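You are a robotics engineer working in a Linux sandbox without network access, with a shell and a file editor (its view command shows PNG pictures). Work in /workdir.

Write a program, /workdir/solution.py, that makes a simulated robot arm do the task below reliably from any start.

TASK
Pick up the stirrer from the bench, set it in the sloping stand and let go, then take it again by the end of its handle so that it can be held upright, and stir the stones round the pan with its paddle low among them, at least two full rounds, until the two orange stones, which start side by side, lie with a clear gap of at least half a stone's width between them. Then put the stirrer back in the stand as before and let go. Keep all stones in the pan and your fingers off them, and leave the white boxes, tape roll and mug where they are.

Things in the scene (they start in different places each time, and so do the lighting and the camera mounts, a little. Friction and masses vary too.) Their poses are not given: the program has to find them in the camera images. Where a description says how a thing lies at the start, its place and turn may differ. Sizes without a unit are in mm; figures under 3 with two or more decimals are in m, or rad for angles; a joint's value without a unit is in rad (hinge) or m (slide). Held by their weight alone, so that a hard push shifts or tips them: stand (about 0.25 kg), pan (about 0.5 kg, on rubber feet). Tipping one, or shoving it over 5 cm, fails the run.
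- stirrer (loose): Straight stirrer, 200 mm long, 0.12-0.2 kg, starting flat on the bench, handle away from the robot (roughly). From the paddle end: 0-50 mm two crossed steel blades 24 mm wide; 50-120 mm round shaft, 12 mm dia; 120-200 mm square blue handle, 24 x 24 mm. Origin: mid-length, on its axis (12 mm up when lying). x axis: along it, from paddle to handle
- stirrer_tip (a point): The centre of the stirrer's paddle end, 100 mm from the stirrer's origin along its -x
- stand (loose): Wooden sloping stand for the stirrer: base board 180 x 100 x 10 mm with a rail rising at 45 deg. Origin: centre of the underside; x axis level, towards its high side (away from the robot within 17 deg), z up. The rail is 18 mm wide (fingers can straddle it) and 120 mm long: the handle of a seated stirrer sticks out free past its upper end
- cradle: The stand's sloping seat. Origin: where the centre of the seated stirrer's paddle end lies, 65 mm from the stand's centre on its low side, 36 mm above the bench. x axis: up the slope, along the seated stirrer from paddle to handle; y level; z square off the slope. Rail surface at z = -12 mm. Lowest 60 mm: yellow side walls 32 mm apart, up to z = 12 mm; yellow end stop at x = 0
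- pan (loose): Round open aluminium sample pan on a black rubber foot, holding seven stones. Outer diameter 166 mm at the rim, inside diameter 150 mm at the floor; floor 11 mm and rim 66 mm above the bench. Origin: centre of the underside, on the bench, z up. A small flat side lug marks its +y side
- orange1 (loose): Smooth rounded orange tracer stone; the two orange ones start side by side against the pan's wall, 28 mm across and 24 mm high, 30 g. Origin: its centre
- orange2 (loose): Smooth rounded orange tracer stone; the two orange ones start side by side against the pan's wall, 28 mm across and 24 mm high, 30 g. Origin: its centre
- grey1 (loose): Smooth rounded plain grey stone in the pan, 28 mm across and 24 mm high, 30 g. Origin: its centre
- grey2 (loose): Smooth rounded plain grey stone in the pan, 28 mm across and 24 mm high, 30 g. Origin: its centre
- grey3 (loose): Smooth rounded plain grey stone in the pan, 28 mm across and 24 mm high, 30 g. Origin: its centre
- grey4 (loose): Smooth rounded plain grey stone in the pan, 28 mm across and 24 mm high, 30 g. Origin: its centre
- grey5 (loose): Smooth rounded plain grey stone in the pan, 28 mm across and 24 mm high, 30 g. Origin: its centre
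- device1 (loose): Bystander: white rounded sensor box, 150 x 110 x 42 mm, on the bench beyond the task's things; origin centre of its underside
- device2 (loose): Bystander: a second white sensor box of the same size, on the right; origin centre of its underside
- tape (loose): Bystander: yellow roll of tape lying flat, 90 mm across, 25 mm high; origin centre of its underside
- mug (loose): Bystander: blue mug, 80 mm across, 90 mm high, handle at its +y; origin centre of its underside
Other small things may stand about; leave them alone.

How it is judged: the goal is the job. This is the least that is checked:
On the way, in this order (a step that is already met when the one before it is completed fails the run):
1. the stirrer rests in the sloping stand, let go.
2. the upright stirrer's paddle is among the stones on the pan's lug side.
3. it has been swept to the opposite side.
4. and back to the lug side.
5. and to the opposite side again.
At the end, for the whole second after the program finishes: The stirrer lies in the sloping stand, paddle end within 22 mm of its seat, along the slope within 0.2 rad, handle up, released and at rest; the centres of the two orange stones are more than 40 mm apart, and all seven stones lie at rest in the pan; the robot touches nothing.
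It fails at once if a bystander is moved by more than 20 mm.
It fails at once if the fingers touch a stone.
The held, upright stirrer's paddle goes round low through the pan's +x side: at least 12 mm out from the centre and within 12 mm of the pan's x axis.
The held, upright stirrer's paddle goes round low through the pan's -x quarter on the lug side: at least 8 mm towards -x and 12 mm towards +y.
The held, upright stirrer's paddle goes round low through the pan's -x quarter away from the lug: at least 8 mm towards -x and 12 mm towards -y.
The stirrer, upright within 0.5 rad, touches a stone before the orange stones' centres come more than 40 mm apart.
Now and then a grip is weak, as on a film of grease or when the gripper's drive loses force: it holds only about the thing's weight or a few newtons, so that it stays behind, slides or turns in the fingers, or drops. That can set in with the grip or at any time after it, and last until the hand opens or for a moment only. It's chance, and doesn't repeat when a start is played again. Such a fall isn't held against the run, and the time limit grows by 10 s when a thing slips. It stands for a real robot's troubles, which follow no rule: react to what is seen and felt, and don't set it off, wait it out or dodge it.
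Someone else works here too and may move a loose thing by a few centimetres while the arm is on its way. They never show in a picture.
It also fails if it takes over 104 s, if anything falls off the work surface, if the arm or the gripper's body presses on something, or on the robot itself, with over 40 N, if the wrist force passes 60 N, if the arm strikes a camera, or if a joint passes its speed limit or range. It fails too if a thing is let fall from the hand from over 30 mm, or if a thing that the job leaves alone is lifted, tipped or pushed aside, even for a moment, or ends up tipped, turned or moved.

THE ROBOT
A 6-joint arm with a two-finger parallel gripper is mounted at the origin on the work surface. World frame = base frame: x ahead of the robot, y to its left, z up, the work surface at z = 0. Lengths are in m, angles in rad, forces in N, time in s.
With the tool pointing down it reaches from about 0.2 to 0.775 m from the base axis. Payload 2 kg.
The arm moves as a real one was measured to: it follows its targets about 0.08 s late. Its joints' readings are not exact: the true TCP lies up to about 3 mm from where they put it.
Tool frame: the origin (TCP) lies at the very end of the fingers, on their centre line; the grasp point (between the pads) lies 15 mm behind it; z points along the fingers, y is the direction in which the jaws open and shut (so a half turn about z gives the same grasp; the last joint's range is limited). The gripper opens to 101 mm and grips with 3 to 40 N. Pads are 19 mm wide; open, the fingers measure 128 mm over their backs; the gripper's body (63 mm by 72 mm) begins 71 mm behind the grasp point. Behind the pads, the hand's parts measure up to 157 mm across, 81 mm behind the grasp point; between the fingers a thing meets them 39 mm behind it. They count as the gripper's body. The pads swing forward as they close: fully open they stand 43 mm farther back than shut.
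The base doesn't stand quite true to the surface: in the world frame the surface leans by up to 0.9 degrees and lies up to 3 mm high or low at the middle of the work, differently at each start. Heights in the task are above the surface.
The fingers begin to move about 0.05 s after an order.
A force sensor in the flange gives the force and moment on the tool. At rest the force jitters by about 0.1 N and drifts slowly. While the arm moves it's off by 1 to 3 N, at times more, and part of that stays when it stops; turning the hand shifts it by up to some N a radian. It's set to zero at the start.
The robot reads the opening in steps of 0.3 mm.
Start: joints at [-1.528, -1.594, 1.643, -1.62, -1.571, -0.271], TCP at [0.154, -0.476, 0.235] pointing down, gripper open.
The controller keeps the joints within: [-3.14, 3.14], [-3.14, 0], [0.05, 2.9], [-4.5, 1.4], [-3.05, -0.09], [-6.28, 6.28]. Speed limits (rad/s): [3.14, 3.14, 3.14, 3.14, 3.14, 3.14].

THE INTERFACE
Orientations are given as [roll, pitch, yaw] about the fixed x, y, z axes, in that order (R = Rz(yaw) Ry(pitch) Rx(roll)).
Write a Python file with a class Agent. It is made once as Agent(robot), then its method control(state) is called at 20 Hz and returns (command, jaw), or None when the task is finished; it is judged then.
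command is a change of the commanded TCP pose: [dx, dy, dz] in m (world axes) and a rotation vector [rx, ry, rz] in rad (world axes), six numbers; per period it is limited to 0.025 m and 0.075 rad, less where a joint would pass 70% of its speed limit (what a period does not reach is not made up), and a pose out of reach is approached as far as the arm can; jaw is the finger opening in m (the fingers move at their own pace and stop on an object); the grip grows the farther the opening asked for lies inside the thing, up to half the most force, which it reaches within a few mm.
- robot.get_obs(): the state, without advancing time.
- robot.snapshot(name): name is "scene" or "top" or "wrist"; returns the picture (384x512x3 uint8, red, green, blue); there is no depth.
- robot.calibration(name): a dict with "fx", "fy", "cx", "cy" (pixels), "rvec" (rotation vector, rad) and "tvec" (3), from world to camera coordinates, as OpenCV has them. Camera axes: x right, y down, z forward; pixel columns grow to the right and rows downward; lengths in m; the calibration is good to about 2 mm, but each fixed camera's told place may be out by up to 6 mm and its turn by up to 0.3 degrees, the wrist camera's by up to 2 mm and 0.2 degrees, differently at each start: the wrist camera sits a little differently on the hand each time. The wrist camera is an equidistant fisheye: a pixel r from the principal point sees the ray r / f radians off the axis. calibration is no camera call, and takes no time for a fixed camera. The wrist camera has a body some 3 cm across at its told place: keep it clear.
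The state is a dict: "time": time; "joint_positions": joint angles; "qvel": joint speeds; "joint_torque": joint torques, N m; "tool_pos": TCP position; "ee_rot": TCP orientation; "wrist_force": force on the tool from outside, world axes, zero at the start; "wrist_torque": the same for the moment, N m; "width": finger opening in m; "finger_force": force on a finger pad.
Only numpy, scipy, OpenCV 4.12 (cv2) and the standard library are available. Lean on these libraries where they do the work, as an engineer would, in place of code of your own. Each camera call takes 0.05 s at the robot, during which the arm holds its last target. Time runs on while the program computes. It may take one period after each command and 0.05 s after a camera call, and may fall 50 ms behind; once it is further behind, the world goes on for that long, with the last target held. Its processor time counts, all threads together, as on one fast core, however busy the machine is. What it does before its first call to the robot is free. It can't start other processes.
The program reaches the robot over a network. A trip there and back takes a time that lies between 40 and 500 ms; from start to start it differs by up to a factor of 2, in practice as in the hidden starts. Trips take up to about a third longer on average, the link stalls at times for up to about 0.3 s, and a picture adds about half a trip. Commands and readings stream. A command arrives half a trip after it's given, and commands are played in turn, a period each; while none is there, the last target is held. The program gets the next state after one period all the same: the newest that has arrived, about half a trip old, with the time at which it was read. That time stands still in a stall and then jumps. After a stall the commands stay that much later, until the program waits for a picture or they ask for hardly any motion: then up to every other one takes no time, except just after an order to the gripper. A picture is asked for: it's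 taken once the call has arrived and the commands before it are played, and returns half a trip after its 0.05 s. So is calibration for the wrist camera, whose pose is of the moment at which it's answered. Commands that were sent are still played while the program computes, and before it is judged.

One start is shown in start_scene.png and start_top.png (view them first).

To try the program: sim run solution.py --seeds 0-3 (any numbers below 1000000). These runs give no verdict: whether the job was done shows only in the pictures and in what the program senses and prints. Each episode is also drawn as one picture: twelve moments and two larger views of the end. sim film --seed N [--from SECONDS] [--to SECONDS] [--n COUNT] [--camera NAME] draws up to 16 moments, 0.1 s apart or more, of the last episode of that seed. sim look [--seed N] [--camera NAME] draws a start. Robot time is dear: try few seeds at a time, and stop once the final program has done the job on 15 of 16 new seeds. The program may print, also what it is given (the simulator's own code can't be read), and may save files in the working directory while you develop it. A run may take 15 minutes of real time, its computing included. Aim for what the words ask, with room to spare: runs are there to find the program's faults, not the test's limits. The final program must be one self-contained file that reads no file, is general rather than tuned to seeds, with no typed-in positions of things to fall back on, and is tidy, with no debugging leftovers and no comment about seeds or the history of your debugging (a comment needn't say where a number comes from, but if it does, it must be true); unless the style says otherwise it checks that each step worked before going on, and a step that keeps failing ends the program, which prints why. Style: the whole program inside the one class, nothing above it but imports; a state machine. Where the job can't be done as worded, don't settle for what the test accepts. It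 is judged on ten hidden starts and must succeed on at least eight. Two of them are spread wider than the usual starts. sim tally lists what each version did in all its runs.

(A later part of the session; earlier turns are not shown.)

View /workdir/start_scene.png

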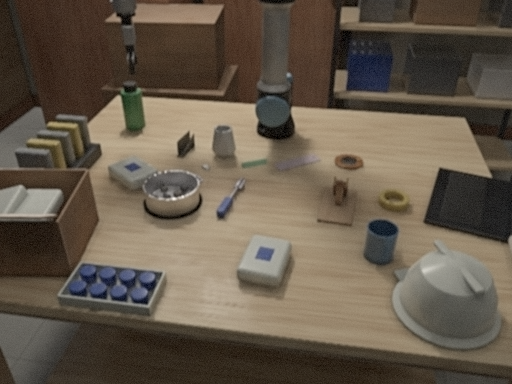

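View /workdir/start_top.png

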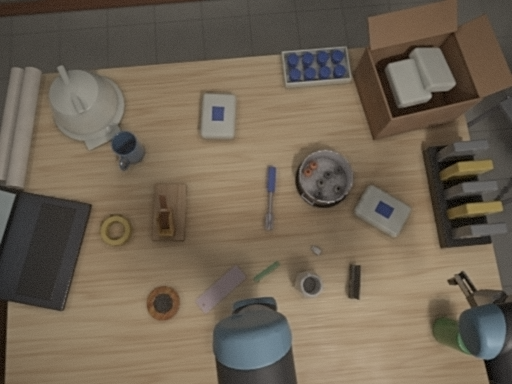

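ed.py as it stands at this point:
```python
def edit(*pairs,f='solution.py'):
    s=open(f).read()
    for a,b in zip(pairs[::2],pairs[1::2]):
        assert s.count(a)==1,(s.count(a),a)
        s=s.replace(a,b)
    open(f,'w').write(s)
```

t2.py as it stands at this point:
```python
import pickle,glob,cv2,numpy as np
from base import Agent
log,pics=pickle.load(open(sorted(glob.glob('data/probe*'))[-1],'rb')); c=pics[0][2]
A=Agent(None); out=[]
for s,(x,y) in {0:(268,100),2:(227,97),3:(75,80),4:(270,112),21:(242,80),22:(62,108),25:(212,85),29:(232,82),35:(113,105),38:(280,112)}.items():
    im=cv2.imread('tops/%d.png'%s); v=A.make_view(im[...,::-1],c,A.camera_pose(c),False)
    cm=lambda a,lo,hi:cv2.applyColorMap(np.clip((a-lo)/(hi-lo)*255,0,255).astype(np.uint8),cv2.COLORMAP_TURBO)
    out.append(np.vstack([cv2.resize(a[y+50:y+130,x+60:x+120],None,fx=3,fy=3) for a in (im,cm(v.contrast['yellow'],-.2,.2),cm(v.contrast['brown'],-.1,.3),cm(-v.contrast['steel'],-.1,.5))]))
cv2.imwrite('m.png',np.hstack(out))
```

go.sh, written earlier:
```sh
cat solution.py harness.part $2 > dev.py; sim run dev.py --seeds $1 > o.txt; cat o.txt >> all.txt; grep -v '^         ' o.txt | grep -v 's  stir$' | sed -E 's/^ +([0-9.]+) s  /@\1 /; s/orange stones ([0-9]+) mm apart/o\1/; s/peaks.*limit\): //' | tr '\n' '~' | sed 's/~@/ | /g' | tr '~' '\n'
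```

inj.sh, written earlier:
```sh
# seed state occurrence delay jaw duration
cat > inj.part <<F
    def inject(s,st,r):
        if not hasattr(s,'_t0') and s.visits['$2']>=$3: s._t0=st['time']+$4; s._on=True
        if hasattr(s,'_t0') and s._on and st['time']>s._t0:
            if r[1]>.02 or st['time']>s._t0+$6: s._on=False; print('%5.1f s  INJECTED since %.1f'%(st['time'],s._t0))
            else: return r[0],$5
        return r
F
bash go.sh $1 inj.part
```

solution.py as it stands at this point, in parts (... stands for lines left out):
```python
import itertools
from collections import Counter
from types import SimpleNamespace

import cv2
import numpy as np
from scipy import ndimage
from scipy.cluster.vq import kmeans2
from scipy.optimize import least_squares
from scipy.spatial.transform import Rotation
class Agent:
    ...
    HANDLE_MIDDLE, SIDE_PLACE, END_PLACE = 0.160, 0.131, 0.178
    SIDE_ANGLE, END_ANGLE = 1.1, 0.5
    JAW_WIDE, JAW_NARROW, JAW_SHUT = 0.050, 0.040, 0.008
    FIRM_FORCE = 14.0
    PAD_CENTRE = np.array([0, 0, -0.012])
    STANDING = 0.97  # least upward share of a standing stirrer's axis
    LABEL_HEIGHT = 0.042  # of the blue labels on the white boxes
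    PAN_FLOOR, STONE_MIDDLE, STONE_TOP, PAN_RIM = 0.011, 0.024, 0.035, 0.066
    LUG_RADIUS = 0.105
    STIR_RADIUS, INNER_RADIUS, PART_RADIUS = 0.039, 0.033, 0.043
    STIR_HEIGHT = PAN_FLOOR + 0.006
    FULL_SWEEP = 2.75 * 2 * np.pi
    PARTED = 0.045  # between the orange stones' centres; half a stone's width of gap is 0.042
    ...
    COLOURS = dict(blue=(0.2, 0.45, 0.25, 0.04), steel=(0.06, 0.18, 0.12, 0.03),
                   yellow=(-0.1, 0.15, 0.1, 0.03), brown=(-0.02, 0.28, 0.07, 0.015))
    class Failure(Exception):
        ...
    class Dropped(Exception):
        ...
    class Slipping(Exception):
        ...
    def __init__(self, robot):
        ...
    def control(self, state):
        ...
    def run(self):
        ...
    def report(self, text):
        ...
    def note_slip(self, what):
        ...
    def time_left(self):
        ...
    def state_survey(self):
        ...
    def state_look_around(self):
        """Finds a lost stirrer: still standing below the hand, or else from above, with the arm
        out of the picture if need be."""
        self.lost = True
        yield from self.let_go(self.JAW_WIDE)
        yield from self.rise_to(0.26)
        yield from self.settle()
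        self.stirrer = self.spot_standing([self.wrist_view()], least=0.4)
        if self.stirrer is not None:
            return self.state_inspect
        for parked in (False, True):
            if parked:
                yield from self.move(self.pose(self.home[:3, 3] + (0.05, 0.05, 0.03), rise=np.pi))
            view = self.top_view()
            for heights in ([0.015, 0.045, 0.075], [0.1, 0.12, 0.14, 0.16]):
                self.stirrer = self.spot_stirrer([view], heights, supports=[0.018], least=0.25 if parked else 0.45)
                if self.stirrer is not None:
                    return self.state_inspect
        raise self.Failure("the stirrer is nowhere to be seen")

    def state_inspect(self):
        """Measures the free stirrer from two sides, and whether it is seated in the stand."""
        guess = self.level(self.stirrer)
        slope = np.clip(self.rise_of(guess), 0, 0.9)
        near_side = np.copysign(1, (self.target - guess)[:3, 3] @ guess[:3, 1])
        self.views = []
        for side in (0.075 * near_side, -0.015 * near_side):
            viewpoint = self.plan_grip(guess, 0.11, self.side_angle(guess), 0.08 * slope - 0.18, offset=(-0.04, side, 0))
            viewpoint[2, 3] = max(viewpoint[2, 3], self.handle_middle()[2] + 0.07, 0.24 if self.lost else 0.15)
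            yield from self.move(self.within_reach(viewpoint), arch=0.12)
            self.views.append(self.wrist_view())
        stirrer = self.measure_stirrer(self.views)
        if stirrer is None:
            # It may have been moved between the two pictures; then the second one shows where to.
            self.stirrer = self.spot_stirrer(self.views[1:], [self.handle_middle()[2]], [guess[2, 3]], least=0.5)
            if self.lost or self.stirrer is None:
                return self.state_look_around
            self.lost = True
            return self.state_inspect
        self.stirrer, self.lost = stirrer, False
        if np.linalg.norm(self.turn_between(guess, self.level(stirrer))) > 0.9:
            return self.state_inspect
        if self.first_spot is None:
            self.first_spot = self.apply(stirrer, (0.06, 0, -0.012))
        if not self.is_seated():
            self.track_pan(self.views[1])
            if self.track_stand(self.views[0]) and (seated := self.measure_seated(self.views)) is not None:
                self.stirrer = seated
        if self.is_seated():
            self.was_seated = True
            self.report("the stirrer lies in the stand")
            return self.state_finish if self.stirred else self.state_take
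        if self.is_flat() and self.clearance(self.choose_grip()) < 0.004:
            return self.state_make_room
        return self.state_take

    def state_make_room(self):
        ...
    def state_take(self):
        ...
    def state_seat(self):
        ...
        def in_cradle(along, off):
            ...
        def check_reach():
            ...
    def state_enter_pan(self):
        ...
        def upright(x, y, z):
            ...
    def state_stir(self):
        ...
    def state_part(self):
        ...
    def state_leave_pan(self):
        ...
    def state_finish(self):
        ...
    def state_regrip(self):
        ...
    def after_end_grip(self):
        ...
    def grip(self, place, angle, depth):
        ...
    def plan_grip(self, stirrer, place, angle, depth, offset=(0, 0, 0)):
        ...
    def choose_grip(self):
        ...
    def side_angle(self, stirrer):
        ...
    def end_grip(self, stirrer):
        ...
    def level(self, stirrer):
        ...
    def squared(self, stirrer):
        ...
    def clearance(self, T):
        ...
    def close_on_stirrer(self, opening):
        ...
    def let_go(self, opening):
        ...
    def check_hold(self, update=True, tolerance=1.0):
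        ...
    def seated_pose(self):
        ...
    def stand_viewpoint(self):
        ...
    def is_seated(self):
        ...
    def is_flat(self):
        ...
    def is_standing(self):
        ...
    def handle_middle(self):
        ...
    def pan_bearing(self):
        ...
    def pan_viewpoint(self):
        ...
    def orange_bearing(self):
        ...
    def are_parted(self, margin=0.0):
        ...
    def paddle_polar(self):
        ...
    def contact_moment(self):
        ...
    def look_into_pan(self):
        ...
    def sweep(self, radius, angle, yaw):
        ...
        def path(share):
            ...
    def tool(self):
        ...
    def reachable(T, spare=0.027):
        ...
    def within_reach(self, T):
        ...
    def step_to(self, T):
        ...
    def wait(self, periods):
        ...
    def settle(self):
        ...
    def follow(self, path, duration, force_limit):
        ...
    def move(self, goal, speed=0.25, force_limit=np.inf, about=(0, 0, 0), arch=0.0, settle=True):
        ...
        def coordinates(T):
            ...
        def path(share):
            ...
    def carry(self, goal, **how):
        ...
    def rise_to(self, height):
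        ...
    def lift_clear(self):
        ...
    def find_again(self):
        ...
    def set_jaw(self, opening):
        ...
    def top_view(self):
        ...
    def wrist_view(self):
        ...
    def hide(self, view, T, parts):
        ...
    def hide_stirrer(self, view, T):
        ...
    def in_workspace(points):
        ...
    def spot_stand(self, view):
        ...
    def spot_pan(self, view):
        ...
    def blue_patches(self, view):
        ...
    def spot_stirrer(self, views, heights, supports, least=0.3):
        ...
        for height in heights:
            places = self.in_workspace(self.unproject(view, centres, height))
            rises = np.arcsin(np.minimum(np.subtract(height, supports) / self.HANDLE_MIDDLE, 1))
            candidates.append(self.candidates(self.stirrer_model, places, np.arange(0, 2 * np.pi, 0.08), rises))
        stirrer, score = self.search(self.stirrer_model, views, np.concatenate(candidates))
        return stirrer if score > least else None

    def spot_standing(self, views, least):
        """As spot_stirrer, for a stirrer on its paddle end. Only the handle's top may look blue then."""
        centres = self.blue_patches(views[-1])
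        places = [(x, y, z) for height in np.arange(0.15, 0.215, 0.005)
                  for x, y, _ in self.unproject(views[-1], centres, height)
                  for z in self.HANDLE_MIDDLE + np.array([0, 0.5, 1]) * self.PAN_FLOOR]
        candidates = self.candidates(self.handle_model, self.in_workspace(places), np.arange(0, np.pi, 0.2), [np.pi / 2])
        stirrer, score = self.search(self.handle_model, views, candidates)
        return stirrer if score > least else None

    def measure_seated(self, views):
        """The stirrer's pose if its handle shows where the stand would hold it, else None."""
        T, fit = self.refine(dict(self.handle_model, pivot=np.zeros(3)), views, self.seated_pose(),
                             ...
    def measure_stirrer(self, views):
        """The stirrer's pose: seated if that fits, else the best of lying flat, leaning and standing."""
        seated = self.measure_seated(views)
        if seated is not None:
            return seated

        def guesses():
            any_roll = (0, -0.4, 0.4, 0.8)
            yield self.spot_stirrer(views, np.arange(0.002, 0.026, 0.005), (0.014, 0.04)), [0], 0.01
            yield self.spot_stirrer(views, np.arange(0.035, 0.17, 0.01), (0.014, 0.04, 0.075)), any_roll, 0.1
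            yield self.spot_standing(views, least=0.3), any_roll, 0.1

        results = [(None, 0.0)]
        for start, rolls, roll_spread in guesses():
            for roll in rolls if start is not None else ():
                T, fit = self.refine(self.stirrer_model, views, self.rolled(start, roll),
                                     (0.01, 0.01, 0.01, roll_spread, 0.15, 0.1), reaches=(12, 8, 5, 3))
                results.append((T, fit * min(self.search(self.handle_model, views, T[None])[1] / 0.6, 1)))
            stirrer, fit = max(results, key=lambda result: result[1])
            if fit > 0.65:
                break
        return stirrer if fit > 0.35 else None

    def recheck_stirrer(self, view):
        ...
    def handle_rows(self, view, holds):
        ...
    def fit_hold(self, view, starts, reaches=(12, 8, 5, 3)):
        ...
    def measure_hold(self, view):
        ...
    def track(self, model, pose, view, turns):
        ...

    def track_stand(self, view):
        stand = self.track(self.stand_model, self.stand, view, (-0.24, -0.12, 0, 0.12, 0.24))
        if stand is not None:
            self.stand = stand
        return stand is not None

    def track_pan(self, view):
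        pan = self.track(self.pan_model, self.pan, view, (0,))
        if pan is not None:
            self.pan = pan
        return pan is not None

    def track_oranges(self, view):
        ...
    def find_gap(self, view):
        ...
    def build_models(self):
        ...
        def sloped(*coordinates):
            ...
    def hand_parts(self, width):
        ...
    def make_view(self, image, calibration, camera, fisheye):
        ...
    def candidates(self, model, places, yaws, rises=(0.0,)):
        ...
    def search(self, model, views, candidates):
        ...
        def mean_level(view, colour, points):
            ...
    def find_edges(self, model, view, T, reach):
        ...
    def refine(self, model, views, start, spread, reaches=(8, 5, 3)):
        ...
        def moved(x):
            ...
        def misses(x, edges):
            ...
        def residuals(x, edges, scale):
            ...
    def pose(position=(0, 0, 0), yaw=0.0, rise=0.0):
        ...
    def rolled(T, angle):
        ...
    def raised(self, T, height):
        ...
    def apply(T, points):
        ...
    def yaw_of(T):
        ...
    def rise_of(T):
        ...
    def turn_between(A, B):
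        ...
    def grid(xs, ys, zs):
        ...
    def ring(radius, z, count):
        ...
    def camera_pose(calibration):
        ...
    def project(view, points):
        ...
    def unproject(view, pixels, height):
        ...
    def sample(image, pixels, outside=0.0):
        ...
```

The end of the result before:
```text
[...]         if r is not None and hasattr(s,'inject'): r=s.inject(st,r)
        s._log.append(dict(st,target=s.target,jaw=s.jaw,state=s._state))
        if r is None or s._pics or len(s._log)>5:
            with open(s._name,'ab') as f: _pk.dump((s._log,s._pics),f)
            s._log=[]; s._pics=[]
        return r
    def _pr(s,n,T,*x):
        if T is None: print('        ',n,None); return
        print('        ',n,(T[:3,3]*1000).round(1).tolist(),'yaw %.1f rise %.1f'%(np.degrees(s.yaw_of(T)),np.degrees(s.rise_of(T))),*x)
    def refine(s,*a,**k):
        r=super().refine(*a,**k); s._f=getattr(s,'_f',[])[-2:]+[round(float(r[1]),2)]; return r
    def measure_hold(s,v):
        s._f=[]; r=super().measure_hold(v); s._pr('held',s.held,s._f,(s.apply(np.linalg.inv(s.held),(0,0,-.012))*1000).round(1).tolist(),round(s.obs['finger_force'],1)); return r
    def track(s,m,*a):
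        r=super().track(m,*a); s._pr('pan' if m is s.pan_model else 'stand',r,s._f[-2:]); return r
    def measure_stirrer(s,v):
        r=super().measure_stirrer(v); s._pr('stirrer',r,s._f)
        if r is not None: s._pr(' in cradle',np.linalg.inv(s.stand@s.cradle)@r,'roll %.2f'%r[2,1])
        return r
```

```bash
cd /workdir && python3 - <<'E'
from ed import edit
edit('''self.spot_standing([self.wrist_view()], least=0.4)''','''self.spot_standing([self.wrist_view()], near=self.target[:3, 3], least=0.4)''')
edit('''    def spot_standing(self, views, least):
        """As spot_stirrer, for a stirrer on its paddle end. Only the handle's top may look blue then."""
        centres = self.blue_patches(views[-1])
        places = [(x, y, z) for height in np.arange(0.15, 0.215, 0.005)
                  for x, y, _ in self.unproject(views[-1], centres, height)
                  for z in self.HANDLE_MIDDLE + np.array([0, 0.5, 1]) * self.PAN_FLOOR]
        candidates = self.candidates(self.handle_model, self.in_workspace(places), np.arange(0, np.pi, 0.2), [np.pi / 2])
''','''    def spot_standing(self, views, near, least):
        """As spot_stirrer, for a stirrer on its paddle end. Only the handle's top may look blue then."""
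        centres = self.blue_patches(views[-1])
        places = self.in_workspace([(x, y, z) for height in np.arange(0.15, 0.215, 0.005)
                                    for x, y, _ in self.unproject(views[-1], centres, height)
                                    for z in self.HANDLE_MIDDLE + np.array([0, 0.5, 1]) * self.PAN_FLOOR])
        places = places[np.linalg.norm((places - near)[:, :2], axis=1) < 0.1]
        candidates = self.candidates(self.handle_model, places, np.arange(0, np.pi, 0.2), [np.pi / 2])
''')
edit('self.spot_standing(views, least=0.3)','self.spot_standing(views, near=self.handle_middle(), least=0.3)')
edit('''            viewpoint = self.plan_grip(guess, 0.11, self.side_angle(guess), 0.08 * slope - 0.18, offset=(-0.04, side, 0))
''','''            viewpoint = self.plan_grip(guess, 0.11, self.side_angle(guess), depth=0.08 * slope - 0.18,
                                       offset=(-0.04, side, 0))
''')
E
awk 'length>120{print FILENAME": "FNR": "length}' solution.py
python3 - <<'E'
import re
s=open('/workdir/solution.py').read()
for n in set(re.findall(r'def (\w+)',s))|set(re.findall(r'\b([A-Z][A-Z_]{3,})\b',s))|set(re.findall(r'self\.(\w+)',s)):
    if len(re.findall(r'\b'+n+r'\b',s))<2: print(n)
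E
cat inj.sh; sim tally | tail -30
```

```text
CC_STAT_AREA
__init__
MORPH_OPEN
# seed state occurrence delay jaw duration
cat > inj.part <<F
    def inject(s,st,r):
        if not hasattr(s,'_t0') and s.visits['$2']>=$3: s._t0=st['time']+$4; s._on=True
        if hasattr(s,'_t0') and s._on and st['time']>s._t0:
            if r[1]>.02 or st['time']>s._t0+$6: s._on=False; print('%5.1f s  INJECTED since %.1f'%(st['time'],s._t0))
            else: return r[0],$5
        return r
F
bash go.sh $1 inj.part
versions 1-4: 5 runs
version 5, dev.py: 4 runs, on seeds 3-6; peak wrist force 5 N, highest fall 4 mm, largest shift of a thing to be left alone 0 mm
version 6, dev.py: 5 runs, on seeds 5,7-10; peak wrist force 5 N, highest fall 4 mm, largest shift of a thing to be left alone 0 mm
version 7, dev.py: 1 runs, on seeds 11; peak wrist force 5 N, highest fall 30 mm, largest shift of a thing to be left alone 0 mm
version 8, dev.py: 1 runs, on seeds 12; peak wrist force 5 N, highest fall 2 mm, largest shift of a thing to be left alone 0 mm
version 9, dev.py: 1 runs, on seeds 13; peak wrist force 5 N, highest fall 2 mm, largest shift of a thing to be left alone 0 mm
version 10, dev.py: 1 runs, on seeds 14; peak wrist force 8 N, highest fall 2 mm, largest shift of a thing to be left alone 0 mm
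version 11, dev.py: 1 runs, on seeds 15; peak wrist force 5 N, highest fall 3 mm, largest shift of a thing to be left alone 0 mm
version 12, dev.py: 1 runs, on seeds 15; peak wrist force 11 N, highest fall 44 mm, largest shift of a thing to be left alone 0 mm
version 13, dev.py: 1 runs, on seeds 14; peak wrist force 42 N, highest fall 47 mm, largest shift of a thing to be left alone 0 mm
version 14, dev.py: 1 runs, on seeds 13; peak wrist force 5 N, highest fall 3 mm, largest shift of a thing to be left alone 0 mm
version 15, dev.py: 1 runs, on seeds 15; peak wrist force 4 N, highest fall 3 mm, largest shift of a thing to be left alone 0 mm
version 16, dev.py: 1 runs, on seeds 14; peak wrist force 4 N, highest fall 36 mm, largest shift of a thing to be left alone 0 mm
The program as it stands hasn't run.
```

```bash
cd /workdir && cat > mv.part <<'F'
    def inject(s,st,r):
        return r
    def state_seat(s):
        if s.visits['seat']==1: s.stand=s.pose((.025,-.025,0))@s.stand
        elif s.stirred and not hasattr(s,'_b'): s._b=1; s.stand=s.pose((-.03,.02,0))@s.stand
        return (yield from super().state_seat())
    def state_enter_pan(s):
        if s.visits['enter_pan']==1: s.pan=s.pose((-.03,.025,0))@s.pan
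        return (yield from super().state_enter_pan())
    def state_take(s):
        if s.was_seated and not hasattr(s,'_a'):
            s._a=1; D=s.pose((-.015,.022,0)); s.stand=D@s.stand; s.stirrer=D@s.stirrer
        return (yield from super().state_take())
F
bash go.sh 16 mv.part
```

```text
seed 16: ran (76.43 s, 3.88 s of it while the program computed)
  {'wrist_N': 3.91, 'joint_speed': 0.64}; upsets: ['stirrer was moved 20 mm at 3.0 s']
  printed:
    data/run_2701761976.pkl | 0.0 survey | 0.0 inspect | 5.0 take | 9.0 seat | 15.3 inspect | 17.7 the stirrer lies in the stand | 17.7 take | 19.0 the stirrer is not where it was | 19.6 inspect | 22.0 take | 25.9 seat | 31.4 inspect | 33.5 the stirrer lies in the stand | 33.5 take | 37.2 enter_pan | 40.4 o29 | 44.7 o29 | 49.6 o41 | 54.7 o43 | 55.3 part | 55.6 o44 | 58.8 o81 | 64.5 o59 | 64.5 leave_pan | 66.8 o64 | 66.8 2.9 rounds stirred | 66.8 seat | 72.5 inspect | 74.9 the stirrer lies in the stand | 74.9 finish | 74.9 o64 | 74.9 done
seed 16 drawn, picture: /workdir/pics/film_25_16.png
1 run
```

```bash
cd /workdir && sed -n 1,60p o.txt
```

```bash
cd /workdir && python3 show.py pic 2701761976 15 24; cat show.py ov.py ev.py
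```

```text
seed 16: ran (76.43 s, 3.88 s of it while the program computed)
  peaks (forces smoothed over 0.04 s; joint_speed as a share of its limit): {'wrist_N': 3.91, 'joint_speed': 0.64}; upsets: ['stirrer was moved 20 mm at 3.0 s']
  printed:
    data/run_2701761976.pkl
      0.0 s  survey
      0.0 s  inspect
             stirrer [542.8, -32.0, 16.6] yaw -17.6 rise -0.1 [0.92, 0.0, 0.77]
              in cradle [0.2, -253.8, -27.6] yaw -12.7 rise -43.7 roll 0.00
             pan [542.9, -291.3, 3.0] yaw -0.0 rise 0.0 [0.99, 0.99]
             stand None
      5.0 s  take
             held [117.0, -0.7, 53.8] yaw 0.1 rise 206.9 [0.72, 0.73] [134.1, 0.9, 5.6] 18.4
      9.0 s  seat
             held [116.3, 0.1, 54.4] yaw 0.1 rise 207.3 [0.67, 0.63] [133.8, 0.0, 5.6] 18.4
             stand [596.0, 221.9, 1.8] yaw -5.5 rise 0.0 [0.23, 0.86]
             held [117.1, -0.7, 53.0] yaw 0.1 rise 206.6 [0.95, 0.95] [133.8, 0.9, 5.5] 18.4
             stand [595.8, 220.5, 2.8] yaw -5.5 rise 0.0 [0.92, 0.88]
     15.3 s  inspect
             stirrer [527.5, 227.0, 43.6] yaw -6.5 rise 41.3 [0.88, 0.91, 0.89]
              in cradle [0.5, -0.0, 4.0] yaw -0.0 rise -3.7 roll -0.02
     17.7 s  the stirrer lies in the stand
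     17.7 s  take
     19.0 s  the stirrer is not where it was
     19.6 s  inspect
             stirrer [540.5, 221.7, 31.0] yaw -5.3 rise 48.4 [0.5, 0.7, 0.4]
              in cradle [13.0, -24.6, -26.4] yaw 1.1 rise 3.4 roll -0.03
             pan None
             stand None
     22.0 s  take
             held [91.1, -0.3, 101.1] yaw -0.0 rise 229.7 [0.58, 0.57] [145.2, 0.3, 3.8] 18.7
     25.9 s  seat
             held [99.9, 0.8, 92.7] yaw 0.0 rise 224.8 [0.62, 0.79] [144.7, -0.6, 3.8] 18.7
             stand [595.7, 220.8, 3.8] yaw -5.2 rise 0.0 [0.15, 0.83]
             held [101.2, 0.3, 91.3] yaw 0.1 rise 224.0 [0.83, 0.78] [144.5, 0.1, 3.9] 18.6
             stand [596.2, 220.4, 3.6] yaw -5.5 rise 0.0 [0.91, 0.91]
     31.4 s  inspect
             stirrer [528.6, 226.5, 43.1] yaw -5.8 rise 41.2 [0.91, 0.81, 1.0]
              in cradle [0.4, -0.3, 4.1] yaw -0.2 rise -3.8 roll -0.00
     33.5 s  the stirrer lies in the stand
     33.5 s  take
             held [83.5, -0.7, 142.4] yaw 0.0 rise 242.0 [0.91, 0.91] [175.6, 0.8, -1.3] 21.4
     37.2 s  enter_pan
             held [83.7, -0.7, 142.0] yaw 0.0 rise 241.9 [0.91, 0.91] [175.3, 0.8, -1.3] 21.4
             pan [543.7, -289.8, 5.6] yaw -0.0 rise 0.0 [0.2, 1.0]
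     40.4 s  orange stones 29 mm apart
             held [84.4, -0.8, 141.2] yaw 0.0 rise 241.6 [0.79, 0.8] [174.9, 1.1, -1.3] 21.3
             pan [544.9, -288.8, 4.0] yaw -0.0 rise 0.0 [1.0, 1.0]
     44.4 s  stir
             held [84.2, -0.5, 141.4] yaw 0.0 rise 241.6 [0.74, 0.74] [175.0, 0.7, -1.3] 21.3
             pan [545.3, -289.0, 4.1] yaw -0.0 rise 0.0 [0.98, 0.98]
     44.7 s  orange stones 29 mm apart
     45.8 s  stir
             held [85.4, -0.3, 140.7] yaw 0.1 rise 241.2 [0.76, 0.75] [174.9, 0.7, -1.3] 21.3
             pan [544.7, -288.5, 4.3] yaw -0.0 rise 0.0 [0.99, 0.99]
     47.6 s  stir
             held [84.5, -0.2, 141.2] yaw 0.1 rise 241.5 [0.75, 0.77] [174.9, 0.6, -1.2] 21.3
             pan [543.8, -288.6, 5.2] yaw -0.0 rise 0.0 [1.0, 1.0]
     49.3 s  stir
             held [84.1, -0.2, 141.2] yaw 0.1 rise 241.6 [0.81, 0.8] [174.8, 0.6, -1.2] 21.3
             pan [545.1, -289.2, 4.3] yaw -0.0 rise 0.0 [0.99, 0.98]
```

```text
import sys,pickle,glob,os,cv2,numpy as np
np.set_printoptions(precision=3,suppress=True,linewidth=200)
def load(k):
    f=open(max(glob.glob('data/run_*%s*.pkl'%k),key=os.path.getmtime),'rb'); L=[];P=[]
    try:
        while 1: a,b=pickle.load(f); L+=a; P+=b
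    except EOFError: return L,P
if __name__=='__main__':
    log,pics=load(sys.argv[2]); t0,t1=map(float,sys.argv[3:5]); st=int(sys.argv[5]) if len(sys.argv)>5 else 1
    if sys.argv[1]=='log':
        for s in [s for s in log if t0<=s['time']<=t1][::st]: print('%.2f'%s['time'],(s['tool_pos']*1000).round(1),s['wrist_force'].round(1),s['wrist_torque'].round(2),round(s['width']*1000,1),round(s['finger_force'],1),s['jaw'],s['state'][:14])
    else:
        ims=[]
        for i,p in enumerate(pics):
            if t0<=p['t']<=t1:
                im=p['im'][...,::-1].copy(); cv2.putText(im,'%d %.1f %s'%(i,p['t'],p['state'][:20]),(5,378),0,.6,(0,255,255),2); ims.append(im)
        ims=ims[::st][:20]; nc=3 if len(ims)<=9 else 4
        while len(ims)%nc: ims.append(ims[0]*0)
        cv2.imwrite('m.png',np.vstack([np.hstack(ims[i:i+nc]) for i in range(0,len(ims),nc)]))
from show import *
from solution import Agent
from draw import overlay
A=Agent(None); O=[]
for a in sys.argv[1:]:
    k,ts=a.split(':'); log,pics=load(k)
    for t in map(float,ts.split(',')):
        i=int(np.argmin([abs(p['t']-t) for p in pics])); p=pics[i]; n=pics[min(i+1,len(pics)-1)]
        v=A.make_view(p['im'],p['cal'],p['cam'],p['fish'])
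        h=n['held'] if n['held'] is not None else p['held']
        T=p['tool']@h if p['held'] is not None else n['stirrer']
        o=overlay(A,p['im'],v,[(m,T) for m,T in [(A.stirrer_model,T),(A.pan_model,n['pan']),(A.stand_model,n['stand'])] if T is not None],2)[:640,200:850].copy()
        cv2.putText(o,'%d %.1f %s'%(i,p['t'],p['state'][:20]),(5,630),0,.8,(0,255,255),2); O.append(o)
while len(O)%3: O.append(O[0]*0)
cv2.imwrite('m.png',np.vstack([np.hstack(O[i:i+3]) for i in range(0,len(O),3)]))
from show import *
from solution import Agent
from draw import overlay
A=Agent(None); A.obs={'time':0}; F=[]; O=[]
r0=A.refine
def rf(*a,**k):
    r=r0(*a,**k); F.append(round(float(r[1]),2)); return r
A.refine=rf
for k in sys.argv[1:]:
    log,pics=load(k); A.held=None; prev=None; H=[];P=[];S=[]
    for i,p in enumerate(pics):
        if not p['fish']: continue
        w=min(log,key=lambda s:abs(s['time']-p['t']))['width']
        v=A.make_view(p['im'],p['cal'],p['cam'],True); A.hide(v,p['tool'],A.hand_parts(w))
        A.obs=dict(time=0,finger_force=18,width=w); A.tool=lambda:p['tool']; A.target=p['tool']; A.pan=p['pan']; A.stand=p['stand']
        if p['held'] is None:
            A.held=None
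            if p['state']=='inspect':
                if prev is not None:
                    T=A.measure_stirrer([prev,v]); prev=None
                    if T is None: print('NONE',F[-3:]); continue
                    if .3<T[2,0]<.8: T=np.linalg.inv(A.stand@A.cradle)@T
                    print(i,T[:3,3]*1000,'rise %.1f roll %.2f yaw %.2f'%(np.degrees(np.arcsin(T[2,0])),T[2,1],A.yaw_of(A.level(T))),F[-3:])
                else: prev=v
        else:
            if A.held is None: A.held=A.gripped=p['held']
            F.clear(); A.measure_hold(v); H.append('%.1f/%.2f,%.2f%s'%(np.degrees(A.rise_of(A.held)),F[0],F[1],'!'*(len(F)>2))+str((A.apply(np.linalg.inv(A.held),(0,0,-.012))*1000).round().astype(int)[::2]))
            if i in(4,5,11,15,24,26): O.append(overlay(A,p['im'],v,[(A.stirrer_model,p['tool']@A.held)],3)[:860,640:940])
            if p['state']=='seat': S.append((A.track_stand(v),(A.stand[:3,3]*1000).round(1).tolist(),F[-2:]))
            elif A.track_pan(v): P.append(np.r_[A.pan[:3,3]*1000,max(F[-2:])])
    print(' '.join(H)); print(np.mean(P,0),np.std(P,0)); print(S)
O=O[:12]
while len(O)%6: O.append(O[0]*0)
cv2.imwrite('m.png',np.vstack([np.hstack(O[i:i+6]) for i in range(0,len(O),6)]))
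```

```bash
cd /workdir && python3 - <<'E'
from show import *
log,pics=load('2701761976')
print([(i,round(p['t'],1),p['state'][:8]) for i,p in enumerate(pics)][:16])
E
python3 ov.py 2701761976:3.5,16.5,17.7,19,20.7,22
```

View /workdir/m.png

```text
[(0, 0.0, 'survey'), (1, 4.0, 'inspect'), (2, 5.0, 'inspect'), (3, 6.6, 'take'), (4, 9.0, 'take'), (5, 11.5, 'seat'), (6, 12.8, 'seat'), (7, 16.7, 'inspect'), (8, 17.7, 'inspect'), (9, 19.0, 'take'), (10, 20.9, 'inspect'), (11, 22.0, 'inspect'), (12, 23.5, 'take'), (13, 25.9, 'take'), (14, 27.5, 'seat'), (15, 28.9, 'seat')]
```

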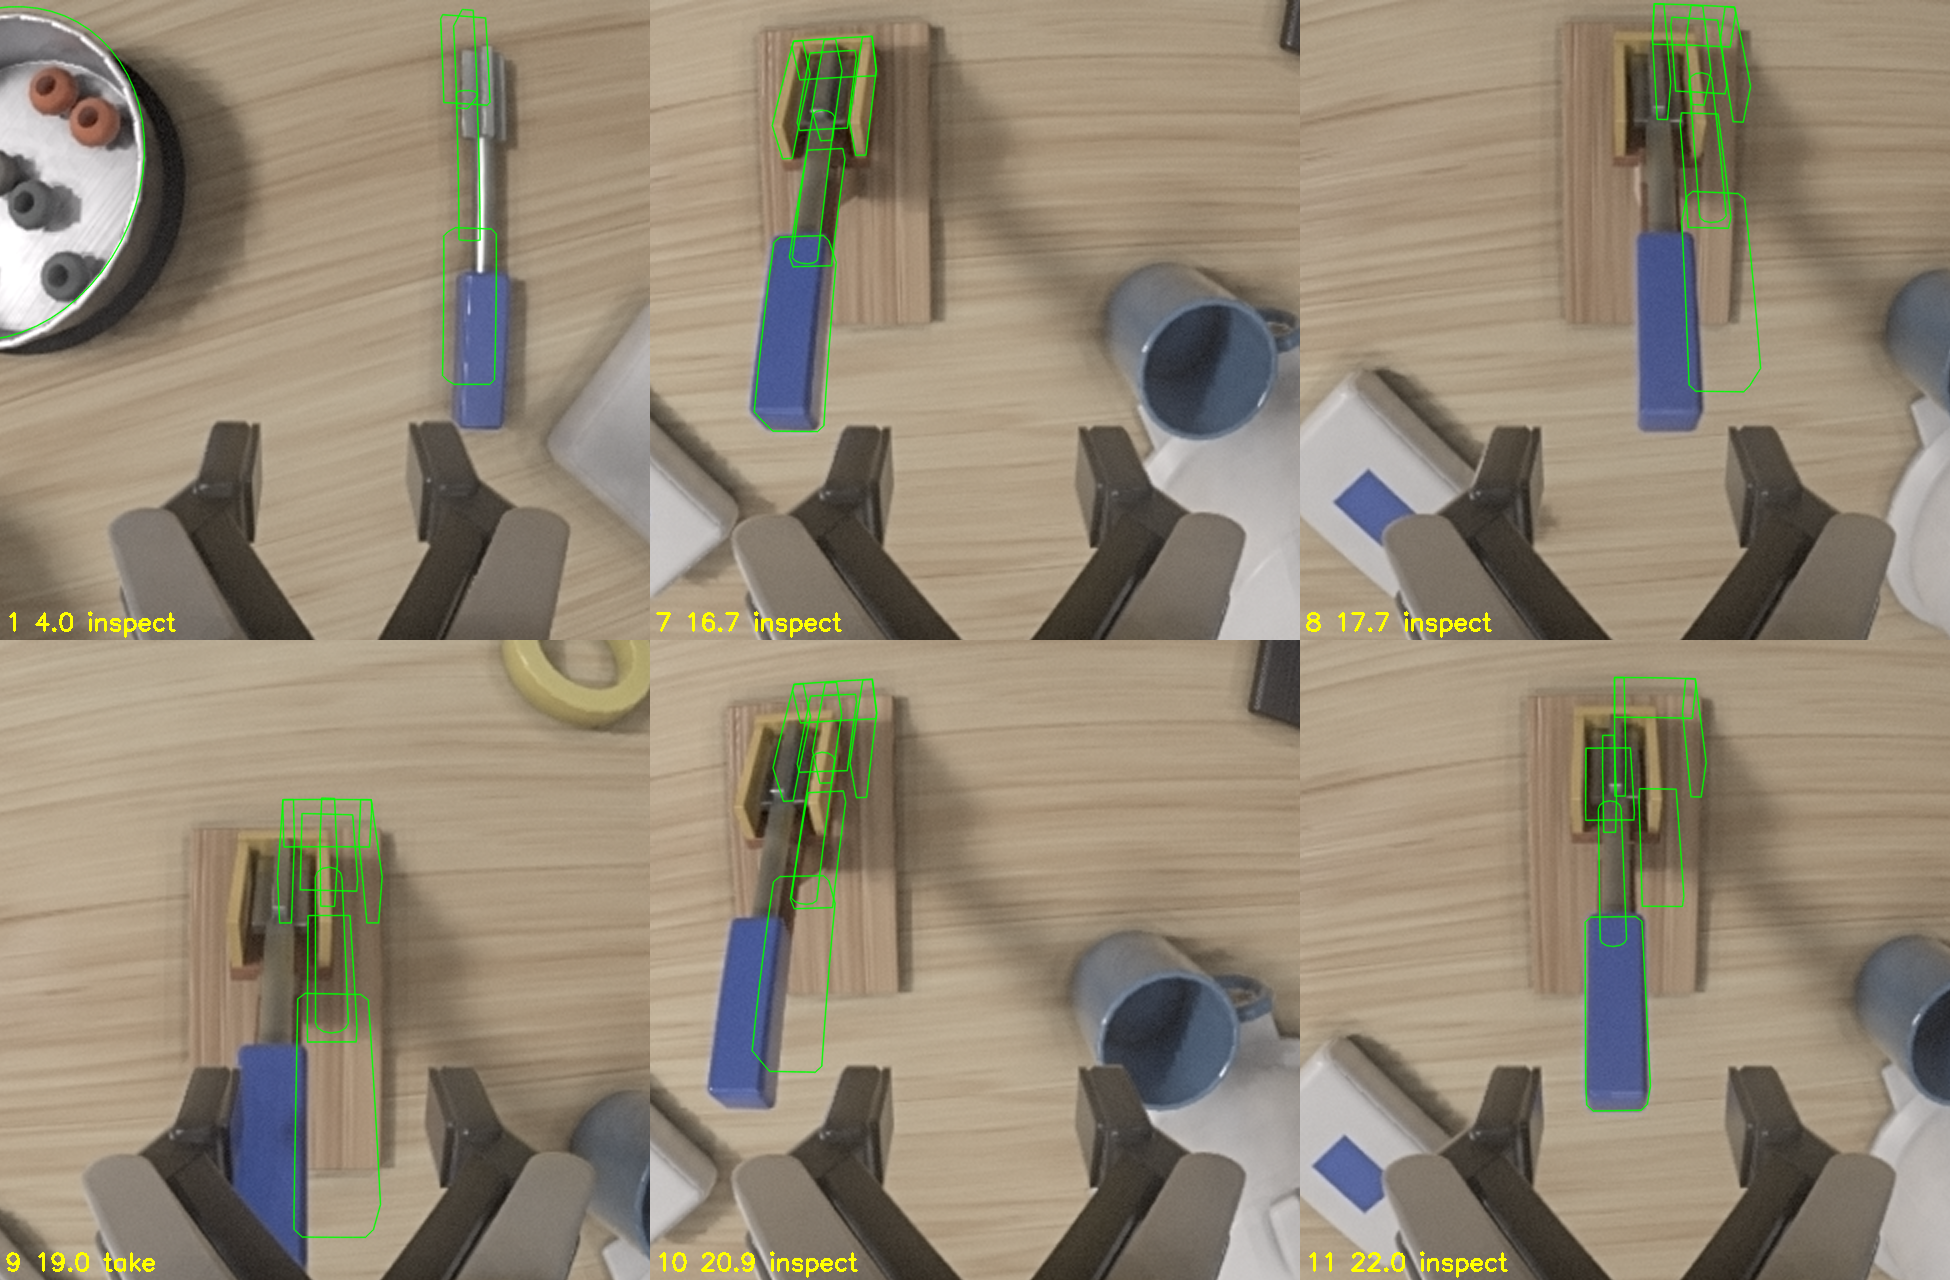

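```bash
cd /workdir && cat > t2.py <<'E'
from show import *
from solution import Agent
import copy
A=Agent(None); A.obs={'time':0}; F=[]
r0=A.refine
def rf(*a,**k):
    r=r0(*a,**k); F.append(round(float(r[1]),2)); return r
A.refine=rf
rng=np.random.default_rng(0)
for f in sorted(glob.glob('data/run_*.pkl'),key=os.path.getmtime)[-20:]:
    log,pics=load(f[9:-4])
    for i in range(1,len(pics)-1):
        p,q=pics[i:i+2]
        if p['state']=='inspect'==q['state'] and pics[i-1]['state']=='seat':
            V=[]
            for r in (p,q):
                v=A.make_view(r['im'],r['cal'],r['cam'],True); A.hide(v,r['tool'],A.hand_parts(.05)); V.append(v)
            a=rng.uniform(0,6.28); D=A.pose((.03*np.cos(a),.03*np.sin(a),0))
            A.stand=D@p['stand']; A.stirrer=D@p['stirrer']
            T=A.measure_stirrer(V)
            if T is None: print(f,'none'); break
            out=[]
            for v in V:
                A.stand=D@p['stand']
                c=copy.deepcopy(v); A.hide_stirrer(c,T); ok=A.track_stand(c)
                out+=[ok,F[-1],((A.stand-p['stand'])[:3,3]*1000).round(1),A.measure_seated(V) is not None]
            print(f[9:-4],round(np.degrees(A.rise_of(T))),*out); break
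E
python3 t2.py
```

```text
9141762659 40 True 0.87 [ 1.7  0.  -0.2] True False 0.48 [-19.6 -22.7   0. ] False
9627207110 43 True 0.88 [ 2.1 -0.9  0. ] True True 0.77 [-1.1 -2.1  0.4] True
9627028179 42 False 0.54 [29.   7.6  0. ] False True 0.89 [-1.6 -0.4  0.1] True
9627100126 43 True 0.7 [ 1.8  0.2 -0.2] True True 0.69 [-1.8  0.4  0.2] True
196435564 43 True 0.82 [ 2.3  0.2 -0.1] True True 0.77 [-1.6 -0.1  0.1] True
196432732 44 True 0.84 [ 1.4  0.9 -0.1] True False 0.37 [ 25.6 -15.7   0. ] False
196439301 43 True 0.8 [ 1.7 -0.7 -0.1] True False 0.33 [-23.6 -18.6   0. ] False
196478561 42 True 0.73 [-0.9  1.6  0.4] True True 0.85 [-1.7 -0.5  0.2] True
310108773 42 False 0.43 [-28.9  -8.1   0. ] False False 0.37 [-28.9  -8.1   0. ] False
646914690 42 True 0.84 [ 0.9 -0.9 -0.3] True True 0.81 [ 1.8 -0.6 -0.2] True
768381050 43 True 0.87 [ 1.1 -1.   0.2] True False 0.3 [ 12.  -27.5   0. ] False
921761756 42 True 0.74 [-1.5  0.3  0.4] True True 0.82 [-1.9  0.3  0.3] True
1063139109 40 True 0.75 [0.7 0.2 0.2] True True 0.76 [ 0.2 -0.2  0.4] True
1247753806 43 True 0.83 [ 1.1 -0.9  0.2] True True 0.84 [ 0.2 -0.3  0. ] True
1807978055 42 True 0.75 [ 0.7 -1.4  0.2] True True 0.81 [ 1.4 -0.3  0.1] True
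data/run_1997285463.pkl none
2039003341 43 True 0.76 [-1.6  0.5  0.4] True True 0.77 [-2.4  0.4  0.1] True
2263111988 42 True 0.82 [ 0.9 -1.4  0. ] True True 0.86 [-0.4  0.1  0.2] True
2416637815 14 True 0.62 [-1.7 -0.5  0.3] True False 0.36 [-9.2 28.6  0. ] False
2701761976 43 True 0.83 [ 0.8 -0.3  0.3] True True 0.73 [-1.2  0.3 -0.1] True
```

```bash
cd /workdir && python3 - <<'E'
from ed import edit
edit('''        if not self.is_seated():
            self.track_pan(self.views[1])
            if self.track_stand(self.views[0]) and (seated := self.measure_seated(self.views)) is not None:
                self.stirrer = seated
        if self.is_seated():
            self.was_seated = True
            self.report("the stirrer lies in the stand")
            return self.state_finish if self.stirred else self.state_take
''','''        if self.is_seated():
            self.was_seated = True
            self.report("the stirrer lies in the stand")
            return self.state_finish if self.stirred else self.state_take
        self.track_pan(self.views[1])
        self.track_stand(self.views[0])
''')
edit('''        seated = self.measure_seated(views)
        if seated is not None:
            return seated
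''','''        seated = self.measure_seated(views)
        if seated is None and self.track_loaded_stand(views):
            seated = self.measure_seated(views)
        if seated is not None:
            return seated
''')
edit('''    def track_pan(self, view):''','''    def track_loaded_stand(self, views):
        """Follows a stand that has been moved with the stirrer in it, starting from the handle."""
        seated = self.seated_pose()
        places = self.apply(seated, (self.HANDLE_MIDDLE, 0, 0)) + self.grid(range(-60, 61, 4), range(-60, 61, 4), [0])
        yaws = self.yaw_of(seated) + np.linspace(-0.24, 0.24, 5)
        stirrer, score = self.search(self.handle_model, views,
                                     self.candidates(self.handle_model, places, yaws, [self.rise_of(seated)]))
        if score < 0.6:
            return False
        for view in copy.deepcopy(views):
            self.hide_stirrer(view, stirrer)
            stand = self.track(self.stand_model, stirrer @ np.linalg.inv(seated) @ self.stand, view, (-0.12, 0, 0.12))
            if stand is not None:
                self.stand = stand
                return True
        return False

    def track_pan(self, view):''')
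edit('import itertools\n','import copy\nimport itertools\n')
E
python3 - <<'E'
s=open('/workdir/t2.py').read()
i=s.index("            out=[]")
s=s[:i]+"            A.stirrer=T; print(f[9:-4],round(np.degrees(A.rise_of(T))),A.is_seated(),((A.stand-p['stand'])[:3,3]*1000).round(1)); break\n"
open('/workdir/t2.py','w').write(s)
E
python3 t2.py
```

```text
9141762659 40 False [-19.6 -22.7   0. ]
9627207110 41 True [ 1.5 -0.8  0.6]
9627028179 41 True [-1.8 -1.4  0.8]
9627100126 41 True [-2.6 -1.4  0. ]
196435564 42 True [ 2.3  0.9 -0.3]
196432732 41 True [ 1.5  1.  -0.1]
196439301 42 True [ 1.5 -0.6 -0.2]
196478561 41 True [-1.4  2.1 -0. ]
310108773 41 True [ 0.3 -0.5  0.4]
646914690 41 True [ 0.6 -0.9 -0.4]
768381050 42 True [ 1.4 -1.2 -0. ]
921761756 41 True [ 1.3  0.9 -0.1]
1063139109 41 True [0.  1.6 0.1]
1247753806 41 True [ 1.  -1.4 -0. ]
1807978055 41 True [-0.1 -1.   0.1]
1997285463 41 True [-0.5  1.   0.2]
2039003341 41 True [ 1.1  0.8 -0.1]
2263111988 41 True [ 0.2 -1.3 -0.2]
2416637815 41 True [-0.4  1.2  0. ]
2701761976 42 True [ 1.9 -0.7 -0. ]
```

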